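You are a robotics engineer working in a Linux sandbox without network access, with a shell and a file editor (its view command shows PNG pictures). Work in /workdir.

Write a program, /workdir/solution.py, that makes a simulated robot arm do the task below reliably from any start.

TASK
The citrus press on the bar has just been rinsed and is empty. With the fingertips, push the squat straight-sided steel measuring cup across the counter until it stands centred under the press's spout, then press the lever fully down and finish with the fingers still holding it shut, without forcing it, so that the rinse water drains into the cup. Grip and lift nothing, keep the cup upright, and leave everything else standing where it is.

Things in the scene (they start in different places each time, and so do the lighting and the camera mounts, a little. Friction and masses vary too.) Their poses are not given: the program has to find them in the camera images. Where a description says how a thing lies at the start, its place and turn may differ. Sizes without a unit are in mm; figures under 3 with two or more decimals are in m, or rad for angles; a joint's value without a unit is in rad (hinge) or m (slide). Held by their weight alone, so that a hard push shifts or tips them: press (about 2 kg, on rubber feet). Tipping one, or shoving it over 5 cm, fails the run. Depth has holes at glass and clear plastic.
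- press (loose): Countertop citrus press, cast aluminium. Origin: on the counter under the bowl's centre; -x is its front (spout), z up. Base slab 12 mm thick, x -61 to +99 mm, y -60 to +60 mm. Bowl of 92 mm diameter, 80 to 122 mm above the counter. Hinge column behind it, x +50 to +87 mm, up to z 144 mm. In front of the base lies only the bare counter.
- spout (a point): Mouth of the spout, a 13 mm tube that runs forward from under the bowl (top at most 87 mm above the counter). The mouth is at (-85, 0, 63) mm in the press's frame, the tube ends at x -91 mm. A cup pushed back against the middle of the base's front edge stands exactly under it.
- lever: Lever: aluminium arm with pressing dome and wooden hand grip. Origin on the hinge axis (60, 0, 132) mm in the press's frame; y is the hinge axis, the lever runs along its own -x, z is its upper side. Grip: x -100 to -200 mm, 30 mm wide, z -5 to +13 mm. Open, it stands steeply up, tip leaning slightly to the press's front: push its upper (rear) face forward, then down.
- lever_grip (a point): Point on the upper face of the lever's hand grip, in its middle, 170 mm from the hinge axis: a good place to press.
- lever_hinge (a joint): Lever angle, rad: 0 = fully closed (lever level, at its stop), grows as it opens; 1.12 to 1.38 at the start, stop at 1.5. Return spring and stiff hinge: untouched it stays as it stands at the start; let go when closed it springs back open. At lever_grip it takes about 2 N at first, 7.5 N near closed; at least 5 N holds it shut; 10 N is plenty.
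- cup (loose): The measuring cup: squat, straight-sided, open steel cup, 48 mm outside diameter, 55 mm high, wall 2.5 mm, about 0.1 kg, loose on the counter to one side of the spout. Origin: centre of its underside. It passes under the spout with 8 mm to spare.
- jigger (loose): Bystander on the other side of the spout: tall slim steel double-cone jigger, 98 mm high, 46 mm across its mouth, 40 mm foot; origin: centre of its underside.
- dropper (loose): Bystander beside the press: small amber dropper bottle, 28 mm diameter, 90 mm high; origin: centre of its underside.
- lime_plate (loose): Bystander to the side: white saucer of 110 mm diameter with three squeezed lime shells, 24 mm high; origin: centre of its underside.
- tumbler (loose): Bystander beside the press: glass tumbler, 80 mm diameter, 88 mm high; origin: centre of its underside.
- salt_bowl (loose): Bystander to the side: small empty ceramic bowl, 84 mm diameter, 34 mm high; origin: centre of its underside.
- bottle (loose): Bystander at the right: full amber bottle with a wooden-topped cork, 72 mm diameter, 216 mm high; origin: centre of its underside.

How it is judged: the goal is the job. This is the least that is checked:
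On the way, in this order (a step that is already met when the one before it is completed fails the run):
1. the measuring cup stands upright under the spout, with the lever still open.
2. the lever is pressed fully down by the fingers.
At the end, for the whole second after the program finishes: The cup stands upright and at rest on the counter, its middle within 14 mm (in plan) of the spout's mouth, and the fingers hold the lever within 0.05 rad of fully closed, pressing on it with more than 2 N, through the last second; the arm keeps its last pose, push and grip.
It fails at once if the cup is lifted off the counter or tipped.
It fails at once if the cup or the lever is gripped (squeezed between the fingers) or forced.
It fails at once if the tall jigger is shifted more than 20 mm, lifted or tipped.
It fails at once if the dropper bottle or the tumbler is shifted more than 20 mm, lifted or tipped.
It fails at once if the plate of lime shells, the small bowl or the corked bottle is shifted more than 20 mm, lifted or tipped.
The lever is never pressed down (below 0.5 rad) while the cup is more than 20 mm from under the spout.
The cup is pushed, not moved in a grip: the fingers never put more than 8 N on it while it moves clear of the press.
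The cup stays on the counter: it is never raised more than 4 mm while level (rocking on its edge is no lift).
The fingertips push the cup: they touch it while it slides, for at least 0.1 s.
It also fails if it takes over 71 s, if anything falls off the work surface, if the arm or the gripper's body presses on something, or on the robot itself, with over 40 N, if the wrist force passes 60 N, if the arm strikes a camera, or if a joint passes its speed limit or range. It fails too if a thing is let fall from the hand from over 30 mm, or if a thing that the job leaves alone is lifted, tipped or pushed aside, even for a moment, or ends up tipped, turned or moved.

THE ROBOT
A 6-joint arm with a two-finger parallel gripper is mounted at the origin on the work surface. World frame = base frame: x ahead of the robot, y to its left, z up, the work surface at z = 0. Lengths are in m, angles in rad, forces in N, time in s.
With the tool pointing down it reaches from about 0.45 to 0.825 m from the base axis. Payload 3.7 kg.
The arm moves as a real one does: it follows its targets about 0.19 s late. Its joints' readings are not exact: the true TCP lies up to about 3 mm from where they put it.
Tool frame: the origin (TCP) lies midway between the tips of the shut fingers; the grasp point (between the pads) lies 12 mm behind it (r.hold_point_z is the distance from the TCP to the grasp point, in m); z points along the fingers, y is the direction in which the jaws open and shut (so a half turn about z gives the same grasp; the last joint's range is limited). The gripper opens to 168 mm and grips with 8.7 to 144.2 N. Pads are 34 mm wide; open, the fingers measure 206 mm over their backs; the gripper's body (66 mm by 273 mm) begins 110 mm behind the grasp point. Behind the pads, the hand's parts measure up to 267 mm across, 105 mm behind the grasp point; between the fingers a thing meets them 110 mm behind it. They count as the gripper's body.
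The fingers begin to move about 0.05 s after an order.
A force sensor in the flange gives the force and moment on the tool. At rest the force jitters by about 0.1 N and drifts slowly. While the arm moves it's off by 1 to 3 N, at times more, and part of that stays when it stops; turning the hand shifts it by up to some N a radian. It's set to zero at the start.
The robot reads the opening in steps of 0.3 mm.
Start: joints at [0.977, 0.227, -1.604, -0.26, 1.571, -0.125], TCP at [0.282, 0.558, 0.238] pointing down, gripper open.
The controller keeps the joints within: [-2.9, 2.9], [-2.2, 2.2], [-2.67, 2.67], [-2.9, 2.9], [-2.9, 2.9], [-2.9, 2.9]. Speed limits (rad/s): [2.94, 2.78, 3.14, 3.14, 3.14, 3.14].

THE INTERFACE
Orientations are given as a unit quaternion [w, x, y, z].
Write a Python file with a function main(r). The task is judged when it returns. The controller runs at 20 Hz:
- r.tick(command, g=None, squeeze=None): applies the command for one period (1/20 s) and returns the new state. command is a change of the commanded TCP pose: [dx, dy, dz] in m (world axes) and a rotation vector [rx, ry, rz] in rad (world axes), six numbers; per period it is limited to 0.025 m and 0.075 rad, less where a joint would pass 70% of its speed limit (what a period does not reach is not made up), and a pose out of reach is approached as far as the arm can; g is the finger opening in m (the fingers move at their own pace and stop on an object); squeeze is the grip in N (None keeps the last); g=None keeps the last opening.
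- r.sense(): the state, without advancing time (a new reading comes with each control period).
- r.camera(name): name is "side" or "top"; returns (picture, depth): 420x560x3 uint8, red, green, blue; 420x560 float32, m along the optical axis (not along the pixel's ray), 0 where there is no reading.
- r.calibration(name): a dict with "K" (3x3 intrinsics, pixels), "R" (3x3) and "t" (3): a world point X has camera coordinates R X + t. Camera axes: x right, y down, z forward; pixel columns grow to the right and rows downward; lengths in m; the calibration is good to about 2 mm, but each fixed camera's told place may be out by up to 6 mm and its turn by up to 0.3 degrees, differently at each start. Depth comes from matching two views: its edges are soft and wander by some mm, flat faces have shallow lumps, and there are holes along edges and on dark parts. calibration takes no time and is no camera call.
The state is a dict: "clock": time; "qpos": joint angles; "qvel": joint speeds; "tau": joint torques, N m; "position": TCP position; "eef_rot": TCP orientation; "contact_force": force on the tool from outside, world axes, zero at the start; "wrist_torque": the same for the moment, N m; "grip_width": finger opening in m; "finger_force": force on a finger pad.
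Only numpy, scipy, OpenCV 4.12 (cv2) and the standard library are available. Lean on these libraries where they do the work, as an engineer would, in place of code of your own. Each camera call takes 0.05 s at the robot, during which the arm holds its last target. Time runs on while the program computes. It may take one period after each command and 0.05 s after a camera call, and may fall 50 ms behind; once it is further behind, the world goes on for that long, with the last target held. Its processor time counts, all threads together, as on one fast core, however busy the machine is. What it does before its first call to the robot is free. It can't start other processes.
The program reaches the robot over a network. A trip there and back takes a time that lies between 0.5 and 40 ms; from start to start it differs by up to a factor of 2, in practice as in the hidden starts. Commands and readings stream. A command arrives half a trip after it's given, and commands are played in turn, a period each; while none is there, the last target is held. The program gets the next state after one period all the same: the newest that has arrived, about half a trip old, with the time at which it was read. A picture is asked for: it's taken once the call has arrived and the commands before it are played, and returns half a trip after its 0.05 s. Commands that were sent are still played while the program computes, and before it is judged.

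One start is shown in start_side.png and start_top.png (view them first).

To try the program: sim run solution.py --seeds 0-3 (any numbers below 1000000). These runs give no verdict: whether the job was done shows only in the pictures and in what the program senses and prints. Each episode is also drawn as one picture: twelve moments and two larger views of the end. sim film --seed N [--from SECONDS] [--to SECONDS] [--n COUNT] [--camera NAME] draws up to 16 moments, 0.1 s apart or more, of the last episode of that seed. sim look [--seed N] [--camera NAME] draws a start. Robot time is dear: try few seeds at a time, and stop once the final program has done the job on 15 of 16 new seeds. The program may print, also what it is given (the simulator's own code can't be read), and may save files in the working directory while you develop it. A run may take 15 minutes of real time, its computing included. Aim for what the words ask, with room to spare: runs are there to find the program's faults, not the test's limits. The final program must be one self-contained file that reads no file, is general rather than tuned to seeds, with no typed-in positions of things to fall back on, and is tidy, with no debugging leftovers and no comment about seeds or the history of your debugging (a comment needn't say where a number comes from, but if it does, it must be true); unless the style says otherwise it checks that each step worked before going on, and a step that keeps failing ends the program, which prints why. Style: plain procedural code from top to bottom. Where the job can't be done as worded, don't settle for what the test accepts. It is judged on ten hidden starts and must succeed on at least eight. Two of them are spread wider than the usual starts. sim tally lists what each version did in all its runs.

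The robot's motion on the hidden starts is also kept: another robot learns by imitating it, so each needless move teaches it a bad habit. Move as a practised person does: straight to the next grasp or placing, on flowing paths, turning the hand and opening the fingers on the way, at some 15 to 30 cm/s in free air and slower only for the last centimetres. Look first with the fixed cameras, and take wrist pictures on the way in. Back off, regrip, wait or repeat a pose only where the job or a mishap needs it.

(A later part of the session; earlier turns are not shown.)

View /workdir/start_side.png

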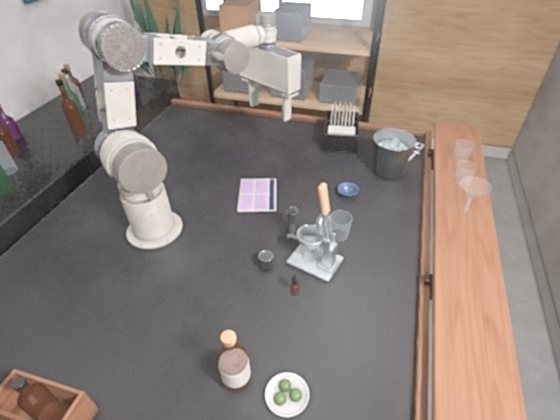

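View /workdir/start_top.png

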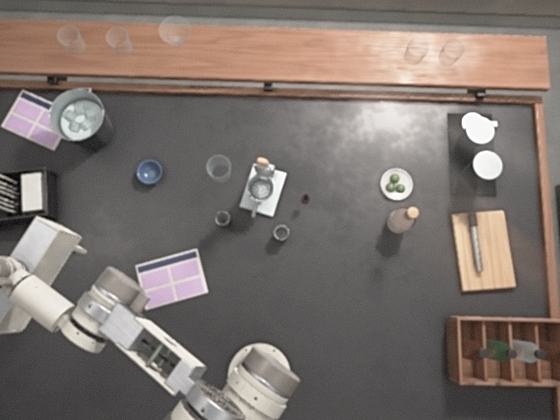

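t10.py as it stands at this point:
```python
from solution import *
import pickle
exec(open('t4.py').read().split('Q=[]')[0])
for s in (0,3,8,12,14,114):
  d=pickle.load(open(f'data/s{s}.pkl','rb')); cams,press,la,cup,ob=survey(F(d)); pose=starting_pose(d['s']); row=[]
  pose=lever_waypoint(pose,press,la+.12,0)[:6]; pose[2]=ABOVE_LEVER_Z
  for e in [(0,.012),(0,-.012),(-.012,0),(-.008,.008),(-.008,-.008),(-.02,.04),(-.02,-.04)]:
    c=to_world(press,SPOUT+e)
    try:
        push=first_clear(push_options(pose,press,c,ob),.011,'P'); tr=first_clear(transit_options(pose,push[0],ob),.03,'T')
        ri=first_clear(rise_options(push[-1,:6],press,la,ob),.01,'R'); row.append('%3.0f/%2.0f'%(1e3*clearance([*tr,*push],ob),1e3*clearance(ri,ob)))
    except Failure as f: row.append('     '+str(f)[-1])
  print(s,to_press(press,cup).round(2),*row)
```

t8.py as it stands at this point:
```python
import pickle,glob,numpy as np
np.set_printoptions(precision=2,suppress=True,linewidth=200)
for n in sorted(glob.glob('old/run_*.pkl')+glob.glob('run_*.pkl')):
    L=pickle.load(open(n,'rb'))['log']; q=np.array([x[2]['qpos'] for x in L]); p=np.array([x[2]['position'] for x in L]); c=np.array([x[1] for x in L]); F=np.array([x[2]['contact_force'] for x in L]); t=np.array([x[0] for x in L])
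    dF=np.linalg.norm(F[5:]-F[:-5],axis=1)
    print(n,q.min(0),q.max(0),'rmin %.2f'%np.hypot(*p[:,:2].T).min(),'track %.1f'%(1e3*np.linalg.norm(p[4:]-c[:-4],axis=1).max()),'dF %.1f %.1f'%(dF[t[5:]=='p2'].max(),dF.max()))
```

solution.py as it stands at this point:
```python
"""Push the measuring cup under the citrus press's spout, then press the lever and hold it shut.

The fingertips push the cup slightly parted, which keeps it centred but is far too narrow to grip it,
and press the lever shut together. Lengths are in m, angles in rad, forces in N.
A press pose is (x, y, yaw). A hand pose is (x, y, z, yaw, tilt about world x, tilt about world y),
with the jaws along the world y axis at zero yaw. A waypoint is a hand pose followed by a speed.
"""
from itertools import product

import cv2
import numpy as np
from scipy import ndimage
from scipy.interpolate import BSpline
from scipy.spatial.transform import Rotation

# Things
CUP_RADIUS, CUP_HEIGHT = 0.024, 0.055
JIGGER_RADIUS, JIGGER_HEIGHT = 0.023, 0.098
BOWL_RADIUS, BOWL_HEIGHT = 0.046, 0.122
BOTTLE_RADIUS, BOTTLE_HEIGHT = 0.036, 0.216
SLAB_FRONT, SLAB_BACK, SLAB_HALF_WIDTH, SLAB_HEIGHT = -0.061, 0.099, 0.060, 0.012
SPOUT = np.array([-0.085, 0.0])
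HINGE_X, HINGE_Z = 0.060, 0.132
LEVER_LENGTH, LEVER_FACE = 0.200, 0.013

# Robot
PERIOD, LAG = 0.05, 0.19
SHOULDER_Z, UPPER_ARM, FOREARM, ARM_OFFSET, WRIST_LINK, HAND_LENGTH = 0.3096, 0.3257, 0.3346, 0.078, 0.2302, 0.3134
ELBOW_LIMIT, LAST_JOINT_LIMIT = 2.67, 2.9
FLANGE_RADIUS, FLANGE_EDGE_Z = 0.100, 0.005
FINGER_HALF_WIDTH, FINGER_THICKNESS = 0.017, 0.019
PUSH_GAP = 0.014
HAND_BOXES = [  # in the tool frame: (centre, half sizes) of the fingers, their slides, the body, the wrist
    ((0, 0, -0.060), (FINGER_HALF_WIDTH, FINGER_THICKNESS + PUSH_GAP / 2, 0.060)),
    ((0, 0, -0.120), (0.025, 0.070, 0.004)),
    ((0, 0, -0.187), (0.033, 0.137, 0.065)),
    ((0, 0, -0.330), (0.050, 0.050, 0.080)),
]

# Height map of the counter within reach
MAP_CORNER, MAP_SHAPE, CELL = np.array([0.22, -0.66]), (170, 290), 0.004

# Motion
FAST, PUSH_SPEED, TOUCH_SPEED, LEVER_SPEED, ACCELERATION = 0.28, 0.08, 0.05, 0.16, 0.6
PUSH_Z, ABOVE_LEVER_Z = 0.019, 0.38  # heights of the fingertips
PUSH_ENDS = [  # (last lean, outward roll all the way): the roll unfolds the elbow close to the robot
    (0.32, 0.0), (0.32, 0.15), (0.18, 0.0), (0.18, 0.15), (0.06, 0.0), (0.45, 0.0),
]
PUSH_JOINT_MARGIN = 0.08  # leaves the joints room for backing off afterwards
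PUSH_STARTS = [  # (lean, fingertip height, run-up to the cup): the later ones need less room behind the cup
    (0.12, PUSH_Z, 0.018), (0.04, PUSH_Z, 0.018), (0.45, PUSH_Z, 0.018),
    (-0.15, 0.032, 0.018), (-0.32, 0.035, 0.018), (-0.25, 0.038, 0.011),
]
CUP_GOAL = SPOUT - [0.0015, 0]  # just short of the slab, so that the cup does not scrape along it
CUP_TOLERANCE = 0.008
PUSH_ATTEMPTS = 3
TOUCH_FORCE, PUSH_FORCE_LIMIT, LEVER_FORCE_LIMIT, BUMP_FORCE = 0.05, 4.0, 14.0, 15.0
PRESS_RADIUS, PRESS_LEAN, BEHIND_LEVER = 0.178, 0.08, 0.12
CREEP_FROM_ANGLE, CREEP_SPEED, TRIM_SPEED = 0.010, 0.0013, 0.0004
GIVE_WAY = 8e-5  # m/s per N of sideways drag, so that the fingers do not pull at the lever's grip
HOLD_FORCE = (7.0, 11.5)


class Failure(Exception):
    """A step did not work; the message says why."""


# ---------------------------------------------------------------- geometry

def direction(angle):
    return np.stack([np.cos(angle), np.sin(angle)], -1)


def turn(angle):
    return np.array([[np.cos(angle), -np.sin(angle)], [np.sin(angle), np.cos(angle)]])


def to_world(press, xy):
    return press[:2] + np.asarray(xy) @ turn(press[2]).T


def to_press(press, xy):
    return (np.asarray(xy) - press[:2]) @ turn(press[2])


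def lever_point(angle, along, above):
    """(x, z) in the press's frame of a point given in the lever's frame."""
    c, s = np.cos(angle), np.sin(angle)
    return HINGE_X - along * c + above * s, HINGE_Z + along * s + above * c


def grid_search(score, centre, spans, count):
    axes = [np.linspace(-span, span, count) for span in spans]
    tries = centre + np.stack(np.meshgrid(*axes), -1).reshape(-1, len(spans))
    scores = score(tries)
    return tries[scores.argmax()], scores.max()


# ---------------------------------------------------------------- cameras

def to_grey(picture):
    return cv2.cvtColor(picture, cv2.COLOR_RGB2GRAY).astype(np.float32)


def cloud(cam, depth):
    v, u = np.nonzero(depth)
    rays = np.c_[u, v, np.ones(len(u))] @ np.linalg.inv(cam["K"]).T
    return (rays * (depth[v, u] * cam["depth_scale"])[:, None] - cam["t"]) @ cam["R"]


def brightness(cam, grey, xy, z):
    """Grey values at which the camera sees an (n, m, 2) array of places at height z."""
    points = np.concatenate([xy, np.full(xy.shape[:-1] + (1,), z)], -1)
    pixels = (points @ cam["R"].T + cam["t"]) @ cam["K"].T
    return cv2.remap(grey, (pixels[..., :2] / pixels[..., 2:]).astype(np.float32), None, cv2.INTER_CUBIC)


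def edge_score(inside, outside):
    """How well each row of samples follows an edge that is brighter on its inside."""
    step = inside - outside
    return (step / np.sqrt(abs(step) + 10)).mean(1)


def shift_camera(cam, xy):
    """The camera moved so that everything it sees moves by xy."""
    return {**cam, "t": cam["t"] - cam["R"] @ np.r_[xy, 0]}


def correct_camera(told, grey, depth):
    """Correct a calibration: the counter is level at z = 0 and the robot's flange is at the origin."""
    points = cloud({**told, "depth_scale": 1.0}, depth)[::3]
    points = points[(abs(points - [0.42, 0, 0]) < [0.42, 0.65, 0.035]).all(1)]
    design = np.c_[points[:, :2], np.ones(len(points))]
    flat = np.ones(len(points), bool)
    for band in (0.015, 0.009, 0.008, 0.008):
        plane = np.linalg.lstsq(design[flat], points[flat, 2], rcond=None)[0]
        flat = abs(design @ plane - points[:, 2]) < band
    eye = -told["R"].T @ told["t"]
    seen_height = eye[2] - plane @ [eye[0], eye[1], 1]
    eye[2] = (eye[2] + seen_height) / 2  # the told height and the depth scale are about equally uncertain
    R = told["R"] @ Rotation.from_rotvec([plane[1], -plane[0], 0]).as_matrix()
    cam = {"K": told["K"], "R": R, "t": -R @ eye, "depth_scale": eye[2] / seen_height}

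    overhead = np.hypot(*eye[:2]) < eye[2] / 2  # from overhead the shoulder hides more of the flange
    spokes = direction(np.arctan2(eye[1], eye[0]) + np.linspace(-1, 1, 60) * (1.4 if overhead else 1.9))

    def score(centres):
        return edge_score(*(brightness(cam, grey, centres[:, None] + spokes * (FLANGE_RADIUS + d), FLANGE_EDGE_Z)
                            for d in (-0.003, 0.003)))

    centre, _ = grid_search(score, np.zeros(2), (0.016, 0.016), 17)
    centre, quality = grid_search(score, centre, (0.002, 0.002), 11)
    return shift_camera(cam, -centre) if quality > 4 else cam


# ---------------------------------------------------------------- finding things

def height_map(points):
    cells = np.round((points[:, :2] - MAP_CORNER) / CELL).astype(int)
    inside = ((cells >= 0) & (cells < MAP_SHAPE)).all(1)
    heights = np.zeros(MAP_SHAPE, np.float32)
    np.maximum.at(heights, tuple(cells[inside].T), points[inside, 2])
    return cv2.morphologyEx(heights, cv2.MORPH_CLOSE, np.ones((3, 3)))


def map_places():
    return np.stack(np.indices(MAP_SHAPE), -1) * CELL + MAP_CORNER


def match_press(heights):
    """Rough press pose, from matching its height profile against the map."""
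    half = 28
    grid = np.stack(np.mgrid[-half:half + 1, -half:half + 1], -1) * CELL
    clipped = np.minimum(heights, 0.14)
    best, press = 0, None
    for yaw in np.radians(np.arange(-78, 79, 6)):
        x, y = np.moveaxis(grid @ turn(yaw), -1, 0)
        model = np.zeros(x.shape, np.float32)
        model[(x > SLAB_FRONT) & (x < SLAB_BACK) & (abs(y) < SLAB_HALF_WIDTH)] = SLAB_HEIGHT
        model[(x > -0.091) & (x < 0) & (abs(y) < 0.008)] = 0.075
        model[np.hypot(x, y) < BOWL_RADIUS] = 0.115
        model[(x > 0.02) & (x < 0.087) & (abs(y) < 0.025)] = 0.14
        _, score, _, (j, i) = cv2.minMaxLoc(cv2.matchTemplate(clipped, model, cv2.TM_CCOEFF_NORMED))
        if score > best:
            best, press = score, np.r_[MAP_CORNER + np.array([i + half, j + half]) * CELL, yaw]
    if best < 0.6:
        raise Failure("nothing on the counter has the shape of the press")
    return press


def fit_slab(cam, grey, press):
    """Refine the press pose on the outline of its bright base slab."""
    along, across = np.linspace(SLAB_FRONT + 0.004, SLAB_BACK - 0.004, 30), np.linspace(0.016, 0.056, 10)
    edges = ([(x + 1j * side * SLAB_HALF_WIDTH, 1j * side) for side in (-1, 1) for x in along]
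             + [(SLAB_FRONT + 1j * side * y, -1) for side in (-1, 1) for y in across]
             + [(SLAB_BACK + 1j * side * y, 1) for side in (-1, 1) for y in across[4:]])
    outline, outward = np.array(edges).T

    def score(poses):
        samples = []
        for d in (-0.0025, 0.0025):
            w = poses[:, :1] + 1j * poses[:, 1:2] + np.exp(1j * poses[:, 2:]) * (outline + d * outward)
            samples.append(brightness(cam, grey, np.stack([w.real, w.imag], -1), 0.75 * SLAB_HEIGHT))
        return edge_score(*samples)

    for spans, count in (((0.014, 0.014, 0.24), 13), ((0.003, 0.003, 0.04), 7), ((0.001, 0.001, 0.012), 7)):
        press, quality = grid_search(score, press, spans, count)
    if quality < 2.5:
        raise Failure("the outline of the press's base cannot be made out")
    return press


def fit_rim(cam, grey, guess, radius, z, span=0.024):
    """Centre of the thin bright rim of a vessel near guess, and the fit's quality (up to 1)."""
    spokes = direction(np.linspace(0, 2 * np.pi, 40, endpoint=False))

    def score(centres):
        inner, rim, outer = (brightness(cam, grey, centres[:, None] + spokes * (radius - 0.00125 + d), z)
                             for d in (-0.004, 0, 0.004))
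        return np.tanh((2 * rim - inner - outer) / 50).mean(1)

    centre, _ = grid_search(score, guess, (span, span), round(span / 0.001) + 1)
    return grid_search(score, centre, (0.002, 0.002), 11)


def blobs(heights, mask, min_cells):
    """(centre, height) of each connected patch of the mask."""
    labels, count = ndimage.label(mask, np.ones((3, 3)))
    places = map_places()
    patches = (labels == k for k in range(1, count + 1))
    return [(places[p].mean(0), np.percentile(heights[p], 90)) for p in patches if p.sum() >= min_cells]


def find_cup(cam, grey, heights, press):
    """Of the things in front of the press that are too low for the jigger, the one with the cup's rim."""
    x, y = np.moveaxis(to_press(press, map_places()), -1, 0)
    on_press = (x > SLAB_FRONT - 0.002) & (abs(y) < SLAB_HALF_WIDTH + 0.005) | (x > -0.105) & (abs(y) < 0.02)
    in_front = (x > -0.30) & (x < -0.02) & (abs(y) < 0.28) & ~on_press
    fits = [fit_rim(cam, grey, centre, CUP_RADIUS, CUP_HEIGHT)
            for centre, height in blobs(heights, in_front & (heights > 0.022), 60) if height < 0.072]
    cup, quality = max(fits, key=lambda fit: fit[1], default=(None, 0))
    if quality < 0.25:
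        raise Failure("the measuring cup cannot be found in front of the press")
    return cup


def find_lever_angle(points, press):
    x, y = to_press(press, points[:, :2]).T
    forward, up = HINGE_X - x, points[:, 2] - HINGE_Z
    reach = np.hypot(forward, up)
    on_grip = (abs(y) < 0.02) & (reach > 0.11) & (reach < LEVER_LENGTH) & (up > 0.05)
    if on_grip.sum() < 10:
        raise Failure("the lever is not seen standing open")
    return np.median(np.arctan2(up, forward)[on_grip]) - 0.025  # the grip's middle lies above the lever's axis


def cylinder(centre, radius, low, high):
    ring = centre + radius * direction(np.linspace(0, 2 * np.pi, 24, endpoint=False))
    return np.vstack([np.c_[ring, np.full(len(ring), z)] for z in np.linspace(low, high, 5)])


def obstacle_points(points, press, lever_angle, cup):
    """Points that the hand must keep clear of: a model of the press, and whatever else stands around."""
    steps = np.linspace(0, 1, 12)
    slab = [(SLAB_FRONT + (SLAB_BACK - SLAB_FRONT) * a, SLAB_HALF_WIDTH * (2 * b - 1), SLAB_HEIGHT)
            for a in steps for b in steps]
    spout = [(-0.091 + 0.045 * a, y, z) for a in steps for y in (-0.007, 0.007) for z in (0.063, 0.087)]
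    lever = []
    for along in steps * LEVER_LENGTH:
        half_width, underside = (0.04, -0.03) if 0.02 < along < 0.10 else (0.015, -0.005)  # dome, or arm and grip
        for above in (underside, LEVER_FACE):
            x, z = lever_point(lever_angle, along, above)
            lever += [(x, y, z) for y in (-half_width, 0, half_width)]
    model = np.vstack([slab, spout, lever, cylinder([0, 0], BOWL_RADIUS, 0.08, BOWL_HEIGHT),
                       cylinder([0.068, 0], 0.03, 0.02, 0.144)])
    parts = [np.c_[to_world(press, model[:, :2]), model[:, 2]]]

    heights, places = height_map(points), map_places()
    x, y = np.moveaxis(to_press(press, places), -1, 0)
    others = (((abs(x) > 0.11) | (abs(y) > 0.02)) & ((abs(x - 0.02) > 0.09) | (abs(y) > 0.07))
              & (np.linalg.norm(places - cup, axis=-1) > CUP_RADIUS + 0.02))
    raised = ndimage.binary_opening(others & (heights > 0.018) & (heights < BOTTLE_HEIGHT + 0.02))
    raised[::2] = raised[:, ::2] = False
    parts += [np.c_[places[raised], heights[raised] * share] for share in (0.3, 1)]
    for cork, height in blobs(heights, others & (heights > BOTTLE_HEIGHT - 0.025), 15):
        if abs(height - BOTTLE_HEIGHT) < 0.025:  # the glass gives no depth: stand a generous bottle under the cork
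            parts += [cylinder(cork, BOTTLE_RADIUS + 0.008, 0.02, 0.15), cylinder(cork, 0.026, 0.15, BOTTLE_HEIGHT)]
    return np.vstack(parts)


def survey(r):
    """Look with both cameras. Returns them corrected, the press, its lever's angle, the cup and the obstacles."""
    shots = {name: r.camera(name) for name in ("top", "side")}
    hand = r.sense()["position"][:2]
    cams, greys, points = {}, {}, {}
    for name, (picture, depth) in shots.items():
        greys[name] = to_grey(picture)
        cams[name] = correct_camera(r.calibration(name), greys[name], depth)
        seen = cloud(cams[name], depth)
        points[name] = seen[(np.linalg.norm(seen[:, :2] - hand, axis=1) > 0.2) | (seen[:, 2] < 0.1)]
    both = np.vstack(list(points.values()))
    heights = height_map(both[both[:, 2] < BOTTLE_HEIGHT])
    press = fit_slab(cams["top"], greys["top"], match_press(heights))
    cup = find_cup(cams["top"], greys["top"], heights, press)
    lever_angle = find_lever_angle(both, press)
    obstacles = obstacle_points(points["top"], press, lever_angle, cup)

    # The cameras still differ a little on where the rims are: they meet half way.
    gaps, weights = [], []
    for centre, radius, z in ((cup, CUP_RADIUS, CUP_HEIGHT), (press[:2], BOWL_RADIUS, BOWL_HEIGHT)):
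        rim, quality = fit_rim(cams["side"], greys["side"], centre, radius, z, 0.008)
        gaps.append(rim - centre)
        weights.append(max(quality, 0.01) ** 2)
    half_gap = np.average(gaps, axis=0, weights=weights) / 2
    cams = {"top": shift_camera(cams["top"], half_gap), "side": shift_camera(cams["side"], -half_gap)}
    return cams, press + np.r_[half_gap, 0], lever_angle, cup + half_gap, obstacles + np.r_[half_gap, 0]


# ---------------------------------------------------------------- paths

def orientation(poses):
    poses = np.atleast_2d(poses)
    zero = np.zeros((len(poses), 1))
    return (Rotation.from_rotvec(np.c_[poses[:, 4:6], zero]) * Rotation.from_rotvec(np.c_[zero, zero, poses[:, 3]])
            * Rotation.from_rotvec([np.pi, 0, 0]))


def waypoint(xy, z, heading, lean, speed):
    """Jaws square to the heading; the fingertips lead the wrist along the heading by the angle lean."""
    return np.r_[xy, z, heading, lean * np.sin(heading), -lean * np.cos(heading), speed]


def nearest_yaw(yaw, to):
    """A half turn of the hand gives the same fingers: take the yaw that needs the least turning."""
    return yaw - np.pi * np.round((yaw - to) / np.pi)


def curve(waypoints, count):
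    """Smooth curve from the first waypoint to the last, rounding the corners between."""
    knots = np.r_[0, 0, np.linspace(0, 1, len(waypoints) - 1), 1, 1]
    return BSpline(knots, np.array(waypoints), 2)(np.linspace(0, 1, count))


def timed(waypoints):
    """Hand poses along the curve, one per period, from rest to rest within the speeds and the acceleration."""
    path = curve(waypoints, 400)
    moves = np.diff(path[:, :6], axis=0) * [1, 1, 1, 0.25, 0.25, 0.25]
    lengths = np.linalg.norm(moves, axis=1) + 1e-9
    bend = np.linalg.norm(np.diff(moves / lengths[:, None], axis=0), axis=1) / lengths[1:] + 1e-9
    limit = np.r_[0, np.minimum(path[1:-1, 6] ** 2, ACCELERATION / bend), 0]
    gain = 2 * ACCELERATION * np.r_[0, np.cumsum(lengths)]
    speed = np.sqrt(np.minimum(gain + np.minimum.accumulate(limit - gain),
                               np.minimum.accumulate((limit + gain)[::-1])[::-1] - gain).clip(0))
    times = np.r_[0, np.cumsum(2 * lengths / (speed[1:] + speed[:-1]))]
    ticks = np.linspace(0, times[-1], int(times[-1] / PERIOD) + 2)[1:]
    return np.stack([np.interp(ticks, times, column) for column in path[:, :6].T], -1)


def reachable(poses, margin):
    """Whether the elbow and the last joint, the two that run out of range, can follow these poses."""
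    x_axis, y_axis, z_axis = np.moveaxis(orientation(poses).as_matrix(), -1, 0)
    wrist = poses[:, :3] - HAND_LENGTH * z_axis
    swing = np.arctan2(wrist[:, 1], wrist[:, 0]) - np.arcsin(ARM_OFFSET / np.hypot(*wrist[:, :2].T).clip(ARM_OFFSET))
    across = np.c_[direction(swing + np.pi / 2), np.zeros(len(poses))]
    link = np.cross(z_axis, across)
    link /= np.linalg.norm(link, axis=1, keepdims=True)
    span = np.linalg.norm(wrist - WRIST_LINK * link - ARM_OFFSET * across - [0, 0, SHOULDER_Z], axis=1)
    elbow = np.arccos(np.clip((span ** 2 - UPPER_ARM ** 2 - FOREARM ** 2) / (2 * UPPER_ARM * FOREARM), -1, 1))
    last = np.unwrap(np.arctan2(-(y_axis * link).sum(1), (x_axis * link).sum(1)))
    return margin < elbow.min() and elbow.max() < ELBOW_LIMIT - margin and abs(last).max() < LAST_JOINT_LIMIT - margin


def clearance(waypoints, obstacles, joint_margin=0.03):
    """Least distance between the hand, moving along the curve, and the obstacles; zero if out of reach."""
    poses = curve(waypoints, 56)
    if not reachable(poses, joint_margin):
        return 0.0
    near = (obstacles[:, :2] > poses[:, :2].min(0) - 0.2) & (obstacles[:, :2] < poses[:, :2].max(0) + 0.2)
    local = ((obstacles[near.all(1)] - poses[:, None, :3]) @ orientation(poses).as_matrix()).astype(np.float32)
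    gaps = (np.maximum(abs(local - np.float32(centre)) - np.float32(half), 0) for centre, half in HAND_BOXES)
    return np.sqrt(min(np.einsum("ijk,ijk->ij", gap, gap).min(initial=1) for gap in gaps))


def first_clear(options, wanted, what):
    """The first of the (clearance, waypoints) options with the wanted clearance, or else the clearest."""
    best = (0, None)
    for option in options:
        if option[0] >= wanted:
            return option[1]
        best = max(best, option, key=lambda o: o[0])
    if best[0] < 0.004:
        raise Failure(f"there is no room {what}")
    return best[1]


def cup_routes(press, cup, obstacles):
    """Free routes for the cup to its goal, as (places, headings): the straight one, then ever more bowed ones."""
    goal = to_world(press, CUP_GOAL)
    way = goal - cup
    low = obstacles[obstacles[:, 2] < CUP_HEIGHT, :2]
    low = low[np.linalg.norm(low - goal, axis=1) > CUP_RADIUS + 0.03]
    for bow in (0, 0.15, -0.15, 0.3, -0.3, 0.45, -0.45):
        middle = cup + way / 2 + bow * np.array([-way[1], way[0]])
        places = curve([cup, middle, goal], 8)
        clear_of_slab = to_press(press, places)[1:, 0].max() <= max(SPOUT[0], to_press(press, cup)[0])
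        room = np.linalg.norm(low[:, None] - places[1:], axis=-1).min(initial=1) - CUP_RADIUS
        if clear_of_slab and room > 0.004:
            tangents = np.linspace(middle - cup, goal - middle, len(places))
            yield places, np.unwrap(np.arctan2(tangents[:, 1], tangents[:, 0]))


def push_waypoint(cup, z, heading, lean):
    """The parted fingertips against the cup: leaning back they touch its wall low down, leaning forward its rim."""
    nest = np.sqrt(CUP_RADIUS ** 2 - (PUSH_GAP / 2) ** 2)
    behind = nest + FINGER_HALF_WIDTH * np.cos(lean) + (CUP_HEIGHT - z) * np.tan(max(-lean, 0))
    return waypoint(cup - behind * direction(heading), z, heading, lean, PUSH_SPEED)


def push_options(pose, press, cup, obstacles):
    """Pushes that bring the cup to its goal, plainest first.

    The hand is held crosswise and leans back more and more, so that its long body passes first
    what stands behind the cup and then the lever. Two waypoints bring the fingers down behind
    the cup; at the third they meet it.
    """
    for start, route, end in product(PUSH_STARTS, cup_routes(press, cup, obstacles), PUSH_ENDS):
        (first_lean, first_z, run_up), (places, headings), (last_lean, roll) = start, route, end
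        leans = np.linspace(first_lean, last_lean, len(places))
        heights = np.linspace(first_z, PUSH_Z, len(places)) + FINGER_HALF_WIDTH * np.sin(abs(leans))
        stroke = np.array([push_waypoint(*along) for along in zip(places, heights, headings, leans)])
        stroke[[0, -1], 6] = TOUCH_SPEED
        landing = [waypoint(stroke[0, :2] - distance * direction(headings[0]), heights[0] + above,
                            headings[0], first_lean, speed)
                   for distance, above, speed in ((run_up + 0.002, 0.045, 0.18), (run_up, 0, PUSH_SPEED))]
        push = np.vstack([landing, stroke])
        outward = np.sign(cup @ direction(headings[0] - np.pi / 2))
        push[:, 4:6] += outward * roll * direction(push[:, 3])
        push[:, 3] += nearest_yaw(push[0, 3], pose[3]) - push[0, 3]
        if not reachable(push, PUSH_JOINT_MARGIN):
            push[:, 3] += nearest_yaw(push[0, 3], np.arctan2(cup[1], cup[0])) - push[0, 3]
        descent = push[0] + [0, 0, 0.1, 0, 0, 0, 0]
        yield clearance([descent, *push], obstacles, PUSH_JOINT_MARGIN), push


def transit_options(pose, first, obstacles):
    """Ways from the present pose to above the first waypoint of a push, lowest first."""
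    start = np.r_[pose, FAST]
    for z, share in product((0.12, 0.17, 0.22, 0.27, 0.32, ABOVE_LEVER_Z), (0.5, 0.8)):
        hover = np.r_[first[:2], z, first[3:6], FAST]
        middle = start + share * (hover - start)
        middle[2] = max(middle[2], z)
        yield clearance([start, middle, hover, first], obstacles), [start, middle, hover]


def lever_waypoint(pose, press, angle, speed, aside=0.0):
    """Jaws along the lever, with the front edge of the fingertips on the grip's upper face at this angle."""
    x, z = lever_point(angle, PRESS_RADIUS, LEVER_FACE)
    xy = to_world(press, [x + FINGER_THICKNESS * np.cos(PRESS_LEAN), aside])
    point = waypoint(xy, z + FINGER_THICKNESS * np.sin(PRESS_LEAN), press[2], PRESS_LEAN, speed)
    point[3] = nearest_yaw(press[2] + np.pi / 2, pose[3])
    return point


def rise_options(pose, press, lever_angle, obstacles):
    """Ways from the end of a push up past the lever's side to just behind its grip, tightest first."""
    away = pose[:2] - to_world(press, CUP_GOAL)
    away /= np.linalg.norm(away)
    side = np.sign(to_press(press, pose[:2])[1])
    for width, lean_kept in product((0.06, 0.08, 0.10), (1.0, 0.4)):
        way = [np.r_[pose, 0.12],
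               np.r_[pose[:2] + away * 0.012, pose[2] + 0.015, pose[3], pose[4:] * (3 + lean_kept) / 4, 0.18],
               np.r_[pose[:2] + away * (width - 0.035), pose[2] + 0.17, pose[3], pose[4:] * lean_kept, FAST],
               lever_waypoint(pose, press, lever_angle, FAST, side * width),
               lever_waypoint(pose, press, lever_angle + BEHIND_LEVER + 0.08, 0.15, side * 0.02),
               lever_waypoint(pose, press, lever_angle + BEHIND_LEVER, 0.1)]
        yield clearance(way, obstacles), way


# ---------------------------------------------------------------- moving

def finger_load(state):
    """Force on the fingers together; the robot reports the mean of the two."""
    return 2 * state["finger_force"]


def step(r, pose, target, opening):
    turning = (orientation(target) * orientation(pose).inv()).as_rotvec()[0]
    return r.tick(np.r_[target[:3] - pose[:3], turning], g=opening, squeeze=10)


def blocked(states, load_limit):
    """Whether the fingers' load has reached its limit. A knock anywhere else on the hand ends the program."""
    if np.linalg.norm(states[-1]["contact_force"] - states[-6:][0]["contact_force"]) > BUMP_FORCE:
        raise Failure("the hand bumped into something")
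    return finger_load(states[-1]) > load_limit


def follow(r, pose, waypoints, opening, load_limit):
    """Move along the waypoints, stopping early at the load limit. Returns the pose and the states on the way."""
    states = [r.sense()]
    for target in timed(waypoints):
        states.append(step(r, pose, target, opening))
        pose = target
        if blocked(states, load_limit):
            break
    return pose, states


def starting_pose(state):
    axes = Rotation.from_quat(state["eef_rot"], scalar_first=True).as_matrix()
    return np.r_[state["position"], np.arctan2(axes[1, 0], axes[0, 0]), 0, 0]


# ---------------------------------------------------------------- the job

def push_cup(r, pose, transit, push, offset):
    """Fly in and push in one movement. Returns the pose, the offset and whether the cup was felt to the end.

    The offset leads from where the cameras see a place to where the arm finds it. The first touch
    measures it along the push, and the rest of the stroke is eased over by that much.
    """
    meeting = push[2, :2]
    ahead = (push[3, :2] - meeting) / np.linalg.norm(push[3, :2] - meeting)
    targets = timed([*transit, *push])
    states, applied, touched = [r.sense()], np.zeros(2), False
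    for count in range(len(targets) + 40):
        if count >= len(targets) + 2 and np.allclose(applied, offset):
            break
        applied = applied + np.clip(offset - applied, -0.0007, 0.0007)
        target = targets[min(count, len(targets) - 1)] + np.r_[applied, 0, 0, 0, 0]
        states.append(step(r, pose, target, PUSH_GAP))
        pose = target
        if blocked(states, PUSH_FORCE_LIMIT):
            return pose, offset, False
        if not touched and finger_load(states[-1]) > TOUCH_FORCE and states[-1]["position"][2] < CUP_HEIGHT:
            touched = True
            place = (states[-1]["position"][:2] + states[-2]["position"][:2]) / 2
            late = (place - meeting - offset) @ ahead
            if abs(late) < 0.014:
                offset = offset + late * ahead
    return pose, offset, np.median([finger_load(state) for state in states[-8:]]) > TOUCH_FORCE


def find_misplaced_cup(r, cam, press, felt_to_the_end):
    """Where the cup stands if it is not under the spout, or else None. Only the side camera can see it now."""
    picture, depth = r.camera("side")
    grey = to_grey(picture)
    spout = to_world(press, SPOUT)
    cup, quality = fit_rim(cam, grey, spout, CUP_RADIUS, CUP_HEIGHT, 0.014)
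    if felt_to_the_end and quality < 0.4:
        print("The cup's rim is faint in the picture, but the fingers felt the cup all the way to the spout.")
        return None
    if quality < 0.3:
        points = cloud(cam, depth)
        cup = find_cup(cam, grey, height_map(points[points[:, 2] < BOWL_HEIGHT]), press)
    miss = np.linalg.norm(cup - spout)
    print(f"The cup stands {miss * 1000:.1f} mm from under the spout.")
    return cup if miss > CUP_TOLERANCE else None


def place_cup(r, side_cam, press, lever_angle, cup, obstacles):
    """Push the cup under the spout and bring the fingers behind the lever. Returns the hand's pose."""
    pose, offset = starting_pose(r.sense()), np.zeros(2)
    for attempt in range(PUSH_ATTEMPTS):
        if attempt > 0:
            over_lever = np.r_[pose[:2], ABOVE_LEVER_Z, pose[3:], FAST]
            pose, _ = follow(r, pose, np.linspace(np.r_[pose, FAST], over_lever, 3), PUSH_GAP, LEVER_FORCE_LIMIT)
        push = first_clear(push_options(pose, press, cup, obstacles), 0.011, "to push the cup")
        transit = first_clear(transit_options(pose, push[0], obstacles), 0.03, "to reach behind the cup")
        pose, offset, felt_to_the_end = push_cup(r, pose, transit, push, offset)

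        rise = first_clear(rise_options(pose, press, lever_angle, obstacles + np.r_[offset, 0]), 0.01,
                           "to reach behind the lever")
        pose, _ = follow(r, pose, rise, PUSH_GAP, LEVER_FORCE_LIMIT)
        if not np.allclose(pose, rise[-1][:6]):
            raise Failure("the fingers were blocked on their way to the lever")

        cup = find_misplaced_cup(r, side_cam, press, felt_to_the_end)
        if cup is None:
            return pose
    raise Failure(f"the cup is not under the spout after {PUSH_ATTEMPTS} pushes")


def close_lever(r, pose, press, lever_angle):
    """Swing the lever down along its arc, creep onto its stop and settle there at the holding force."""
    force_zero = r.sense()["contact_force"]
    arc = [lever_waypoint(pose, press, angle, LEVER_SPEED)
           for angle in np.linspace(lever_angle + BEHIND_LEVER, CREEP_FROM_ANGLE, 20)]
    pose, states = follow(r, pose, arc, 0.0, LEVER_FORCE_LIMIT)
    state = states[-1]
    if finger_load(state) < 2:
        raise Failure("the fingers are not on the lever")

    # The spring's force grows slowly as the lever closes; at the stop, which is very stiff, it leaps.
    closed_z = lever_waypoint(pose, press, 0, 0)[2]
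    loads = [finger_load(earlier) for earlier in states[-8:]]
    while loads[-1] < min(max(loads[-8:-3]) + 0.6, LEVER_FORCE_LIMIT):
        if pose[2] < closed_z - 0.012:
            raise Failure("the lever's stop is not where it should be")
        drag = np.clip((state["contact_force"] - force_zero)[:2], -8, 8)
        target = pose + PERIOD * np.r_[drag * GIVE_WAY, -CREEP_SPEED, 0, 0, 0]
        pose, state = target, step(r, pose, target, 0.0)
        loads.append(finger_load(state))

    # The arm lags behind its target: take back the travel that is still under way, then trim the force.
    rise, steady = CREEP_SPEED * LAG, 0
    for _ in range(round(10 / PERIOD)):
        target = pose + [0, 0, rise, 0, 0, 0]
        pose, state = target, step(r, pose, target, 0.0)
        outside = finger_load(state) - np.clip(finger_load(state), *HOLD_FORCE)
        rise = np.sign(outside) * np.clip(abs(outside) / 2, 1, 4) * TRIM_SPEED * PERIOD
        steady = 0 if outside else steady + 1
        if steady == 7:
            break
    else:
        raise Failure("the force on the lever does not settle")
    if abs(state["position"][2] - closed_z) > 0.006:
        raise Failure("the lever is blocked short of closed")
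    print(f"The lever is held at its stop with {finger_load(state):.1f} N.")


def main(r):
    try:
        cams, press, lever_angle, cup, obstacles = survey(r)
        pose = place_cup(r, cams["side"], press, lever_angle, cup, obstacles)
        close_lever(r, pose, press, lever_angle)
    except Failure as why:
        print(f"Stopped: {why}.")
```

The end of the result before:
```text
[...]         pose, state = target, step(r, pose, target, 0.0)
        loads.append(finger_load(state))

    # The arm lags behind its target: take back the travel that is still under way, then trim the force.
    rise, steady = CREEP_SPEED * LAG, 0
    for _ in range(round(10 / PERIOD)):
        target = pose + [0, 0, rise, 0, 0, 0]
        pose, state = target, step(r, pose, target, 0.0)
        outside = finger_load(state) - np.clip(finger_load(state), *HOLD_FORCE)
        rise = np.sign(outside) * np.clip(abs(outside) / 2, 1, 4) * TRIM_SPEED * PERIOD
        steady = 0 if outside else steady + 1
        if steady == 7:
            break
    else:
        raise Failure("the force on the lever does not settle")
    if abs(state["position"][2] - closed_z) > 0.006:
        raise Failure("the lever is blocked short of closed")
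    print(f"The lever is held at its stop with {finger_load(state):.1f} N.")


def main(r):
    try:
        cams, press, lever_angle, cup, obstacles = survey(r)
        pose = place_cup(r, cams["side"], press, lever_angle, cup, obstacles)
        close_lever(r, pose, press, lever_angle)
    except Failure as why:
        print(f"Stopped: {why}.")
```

```bash
cd /workdir; python3 - <<'E'
s=open('solution.py').read()
s=s.replace('''    last = np.unwrap(np.arctan2(-(y_axis * link).sum(1), (x_axis * link).sum(1)))
''','''    last = nearest_yaw(np.arctan2(-(y_axis * link).sum(1), (x_axis * link).sum(1)), swing - poses[:, 3])
''')
s=s.replace("JIGGER_RADIUS, JIGGER_HEIGHT = 0.023, 0.098\n","").replace("0.05, 4.0, 14.0, 15.0","0.05, 4.0, 14.0, 22.0")
s=s.replace("# the told height and the depth scale are about equally uncertain","# blame the told height and the depth's scale equally")
s=s.replace('''    loads = [finger_load(earlier) for earlier in states[-8:]]
    while loads[-1] < min(max(loads[-8:-3]) + 0.6, LEVER_FORCE_LIMIT):
''','''    loads = [finger_load(state)]
    while loads[-1] < LEVER_FORCE_LIMIT and (len(loads) < 8 or loads[-1] < max(loads[-8:-3]) + 0.6):
''')
a=s.index("# Motion\n"); b=s.index("class Failure")
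s=s[:a]+'''# Moving
FAST, ACCELERATION, BUMP_FORCE = 0.28, 0.6, 22.0
ABOVE_LEVER_Z = 0.38

# Pushing the cup
CUP_GOAL = SPOUT - [0.0015, 0]  # just short of the slab, so that the cup does not scrape along it
CUP_TOLERANCE, PUSH_ATTEMPTS = 0.008, 3
PUSH_GAP, PUSH_Z = 0.014, 0.019  # opening of the fingers, height of their lowest edge
PUSH_SPEED, TOUCH_SPEED = 0.08, 0.05
TOUCH_FORCE, PUSH_FORCE_LIMIT = 0.05, 4.0
PUSH_JOINT_MARGIN = 0.08  # leaves the joints room for backing off afterwards
PUSH_STARTS = [  # (lean, height, run-up): leaning forward needs less room behind the cup
    (0.12, PUSH_Z, 0.018), (0.04, PUSH_Z, 0.018), (0.45, PUSH_Z, 0.018),
    (-0.15, 0.032, 0.018), (-0.32, 0.035, 0.018), (-0.25, 0.038, 0.011),
]
PUSH_ENDS = [  # (last lean, outward roll all the way): the roll unfolds the elbow close to the robot
    (0.32, 0.0), (0.32, 0.15), (0.18, 0.0), (0.18, 0.15), (0.06, 0.0), (0.45, 0.0),
]

# Pressing the lever
PRESS_RADIUS, PRESS_LEAN = 0.178, 0.08
BEHIND_LEVER, CREEP_FROM_ANGLE = 0.12, 0.010
LEVER_SPEED, CREEP_SPEED, TRIM_SPEED = 0.16, 0.0013, 0.0004
GIVE_WAY = 8e-5  # m/s per N of sideways drag, so that the fingers do not pull at the lever's grip
HOLD_FORCE, LEVER_FORCE_LIMIT = (7.0, 11.5), 14.0

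HAND_BOXES = [  # in the tool frame: (centre, half sizes) of the fingers, their slides, the body, the wrist
    ((0, 0, -0.060), (FINGER_HALF_WIDTH, FINGER_THICKNESS + PUSH_GAP / 2, 0.060)),
    ((0, 0, -0.120), (0.025, 0.070, 0.004)),
    ((0, 0, -0.187), (0.033, 0.137, 0.065)),
    ((0, 0, -0.330), (0.050, 0.050, 0.080)),
]


'''+s[b:]
a=s.index("PUSH_GAP = 0.014\n"); b=s.index("\n# Height map")
s=s[:a]+s[b:]
s=s.replace("and press the lever shut together. Lengths","and are shut to press the lever. Lengths")
open('solution.py','w').write(s)
E
sed -n 14,36p solution.py; OMP_NUM_THREADS=1 python3 t4.py | sed 's/Q .*bowl//' | grep -v "bow -\?0 z0 0.021 lean 0.12 0.32"; python3 t10.py
for k in "20 -0.012 0"; do set -- $k; cat solution.py dev_main.py > dev.py; cat >> dev.py <<E
_po=push_options; G=CUP_GOAL.copy(); N=[]
def push_options(*a):
    CUP_GOAL[:]=G+([$2,$3] if not N else 0); N.append(1)
    o=first_clear(_po(*a),.011,'x'); CUP_GOAL[:]=G
    return [(1,o)]
E
sim run dev.py --seeds $1; done
cat > t13.py <<'E'
from solution import *
import pickle,glob
np.set_printoptions(precision=1,suppress=True)
for n in glob.glob('old/run_*.pkl')+glob.glob('run_*.pkl'):
    d=pickle.load(open(n,'rb')); cam=d['cams']['side']; p=d['press']; a=to_grey(d['pics'][1][2][0]); b=to_grey(d['pics'][-1][2][0])
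    g=to_world(p,np.array([[(x,-.06+e) for x in np.linspace(-.05,.09,40) for e in (-.004,0,.004)]+[(.099+e,y) for y in np.linspace(-.055,-.02,15) for e in (-.004,0,.004)]]))
    def f(c):
        gr=lambda im,c:(lambda v:v[:,0::3]-v[:,2::3])(brightness(cam,im,g+c[:,None],.012))
        A=gr(a,np.zeros((1,2))); B=gr(b,c); return (A*B).sum(1)/np.linalg.norm(A)/np.linalg.norm(B,axis=1)
    c,q=grid_search(f,np.zeros(2),(.006,.006),25)
    H=height_map(cloud(d['cams']['top'],d['pics'][0][2][1])); x,y=np.moveaxis(to_press(p,map_places()),-1,0)
    j=blobs(H,(H>.06)&(H<.12)&(x<-.07)&(x>-.2)&(abs(y)>.04)&(abs(y)<.17),30)[0][0]
    j0,q0=fit_rim(cam,a,j,.023,.098,.012); j1,q1=fit_rim(cam,b,j,.023,.098,.012)
    print(n,'press',c*1e3,'%.2f'%q,'jigger',(j1-j0)*1e3,'%.2f %.2f'%(q0,q1))
E
python3 t13.py
```

```text
from scipy.spatial.transform import Rotation

# Things
CUP_RADIUS, CUP_HEIGHT = 0.024, 0.055
BOWL_RADIUS, BOWL_HEIGHT = 0.046, 0.122
BOTTLE_RADIUS, BOTTLE_HEIGHT = 0.036, 0.216
SLAB_FRONT, SLAB_BACK, SLAB_HALF_WIDTH, SLAB_HEIGHT = -0.061, 0.099, 0.060, 0.012
SPOUT = np.array([-0.085, 0.0])
HINGE_X, HINGE_Z = 0.060, 0.132
LEVER_LENGTH, LEVER_FACE = 0.200, 0.013

# Robot
PERIOD, LAG = 0.05, 0.19
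SHOULDER_Z, UPPER_ARM, FOREARM, ARM_OFFSET, WRIST_LINK, HAND_LENGTH = 0.3096, 0.3257, 0.3346, 0.078, 0.2302, 0.3134
ELBOW_LIMIT, LAST_JOINT_LIMIT = 2.67, 2.9
FLANGE_RADIUS, FLANGE_EDGE_Z = 0.100, 0.005
FINGER_HALF_WIDTH, FINGER_THICKNESS = 0.017, 0.019

# Height map of the counter within reach
MAP_CORNER, MAP_SHAPE, CELL = np.array([0.22, -0.66]), (170, 290), 0.004

# Moving
FAST, ACCELERATION, BUMP_FORCE = 0.28, 0.6, 22.0
8 [508. 240.  35.] 1.35 [-126.   99.]  3.7 bow 0 z0 0.021 lean 0.19 0.35 yaw 147 [ 17. 117.  14.] z0.12 0.01
18 [601. 104. -11.] 1.40 [-135. -118.]  1.7 bow -0 z0 0.021 lean 0.19 0.35 yaw 57 [17. 96. 14.] z0.12 0.01
107 [559. -61.   2.] 1.29 [-135.   97.]  2.5 bow 0 z0 0.021 lean 0.19 0.35 yaw 119 [ 19. 121.  14.] z0.12 0.01
114 [ 530. -207.    9.] 1.32 [-138. -120.]  2.6 bow 0 z0 0.042 lean 0.25 0.32 yaw 76 [15. 15. 14.] z0.32 0.82
119 [586.   5. -19.] 1.33 [-106. -125.]  0.9 bow -0 z0 0.021 lean 0.12 0.45 yaw 62 [11. 74. 11.] z0.12 0.02
120 [ 590. -190.  -17.] 1.30 [-117. -129.]  1.6 bow -62 z0 0.021 lean 0.12 0.32 yaw 91 [19. 29. 14.] z0.12 0.14
121 [576. -34.  18.] 1.27 [-114.   99.]  2.0 bow 0 z0 0.021 lean 0.19 0.35 yaw 123 [ 14. 105.  14.] z0.12 0.01
131 [610. -33.  -9.] 1.19 [-104.  125.]  0.4 bow 33 z0 0.021 lean 0.12 0.32 yaw 72 [ 21. 106.  14.] z0.12 0.03
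0 [-0.  0.]   7/ 7      P  28/12  24/14      P  21/14      P
3 [-0.  0.]   7/ 7   7/ 7  28/15  24/14  15/14  21/14      P
8 [-0.  0.]   7/ 7   7/ 7  21/11  24/14  23/14  18/14   8/10
12 [-0. -0.]   7/ 7   7/ 7  19/14  19/14  24/14   7/ 7  21/14
14 [-0. -0.]      P   7/ 7  28/12  17/14  24/14      P  21/14
114 [-0. -0.]      P   7/ 7  28/10  15/14  24/14      P  21/14
seed 20: ran (24.26 s, 0.21 s of it while the program computed)
  peaks (forces smoothed over 0.04 s; joint_speed as a share of its limit): {'wrist_N': 11.85, 'joint_speed': 0.39}
  printed:
    The cup stands 14.7 mm from under the spout.
    The cup stands 4.8 mm from under the spout.
    The lever is held at its stop with 11.0 N.
    run_596_31.pkl yaw 13 cup [-124. -101.] push peak 0.43 lever peak 11.0 end 11.0 z 147.4 [  2.3 -10.3  11.4]
seed 20 drawn, picture: /workdir/pics/film_85_20.png
1 run
old/run_508_240.pkl press [0. 0.] 1.00 jigger [0. 0.] 0.61 0.56
old/run_539_-38.pkl press [0.5 0. ] 1.00 jigger [-0.4  0. ] 0.61 0.61
old/run_670_61.pkl press [ 0.  -0.5] 1.00 jigger [0.4 0.8] 0.85 0.51
old/run_590_-190.pkl press [-0.5  0.5] 1.00 jigger [2. 0.] 0.62 0.23
old/run_571_30.pkl press [-0.5  0. ] 1.00 jigger [-0.4  0. ] 0.52 0.21
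old/run_530_-206.pkl press [-0.5 -0.5] 1.00 jigger [18.4  6.8] 0.78 0.16
old/run_575_-108.pkl press [0. 0.] 1.00 jigger [18.8 -0.8] 0.53 0.28
run_596_31.pkl press [0. 0.] 1.00 jigger [ 0.4 -0.4] 0.62 0.42
```

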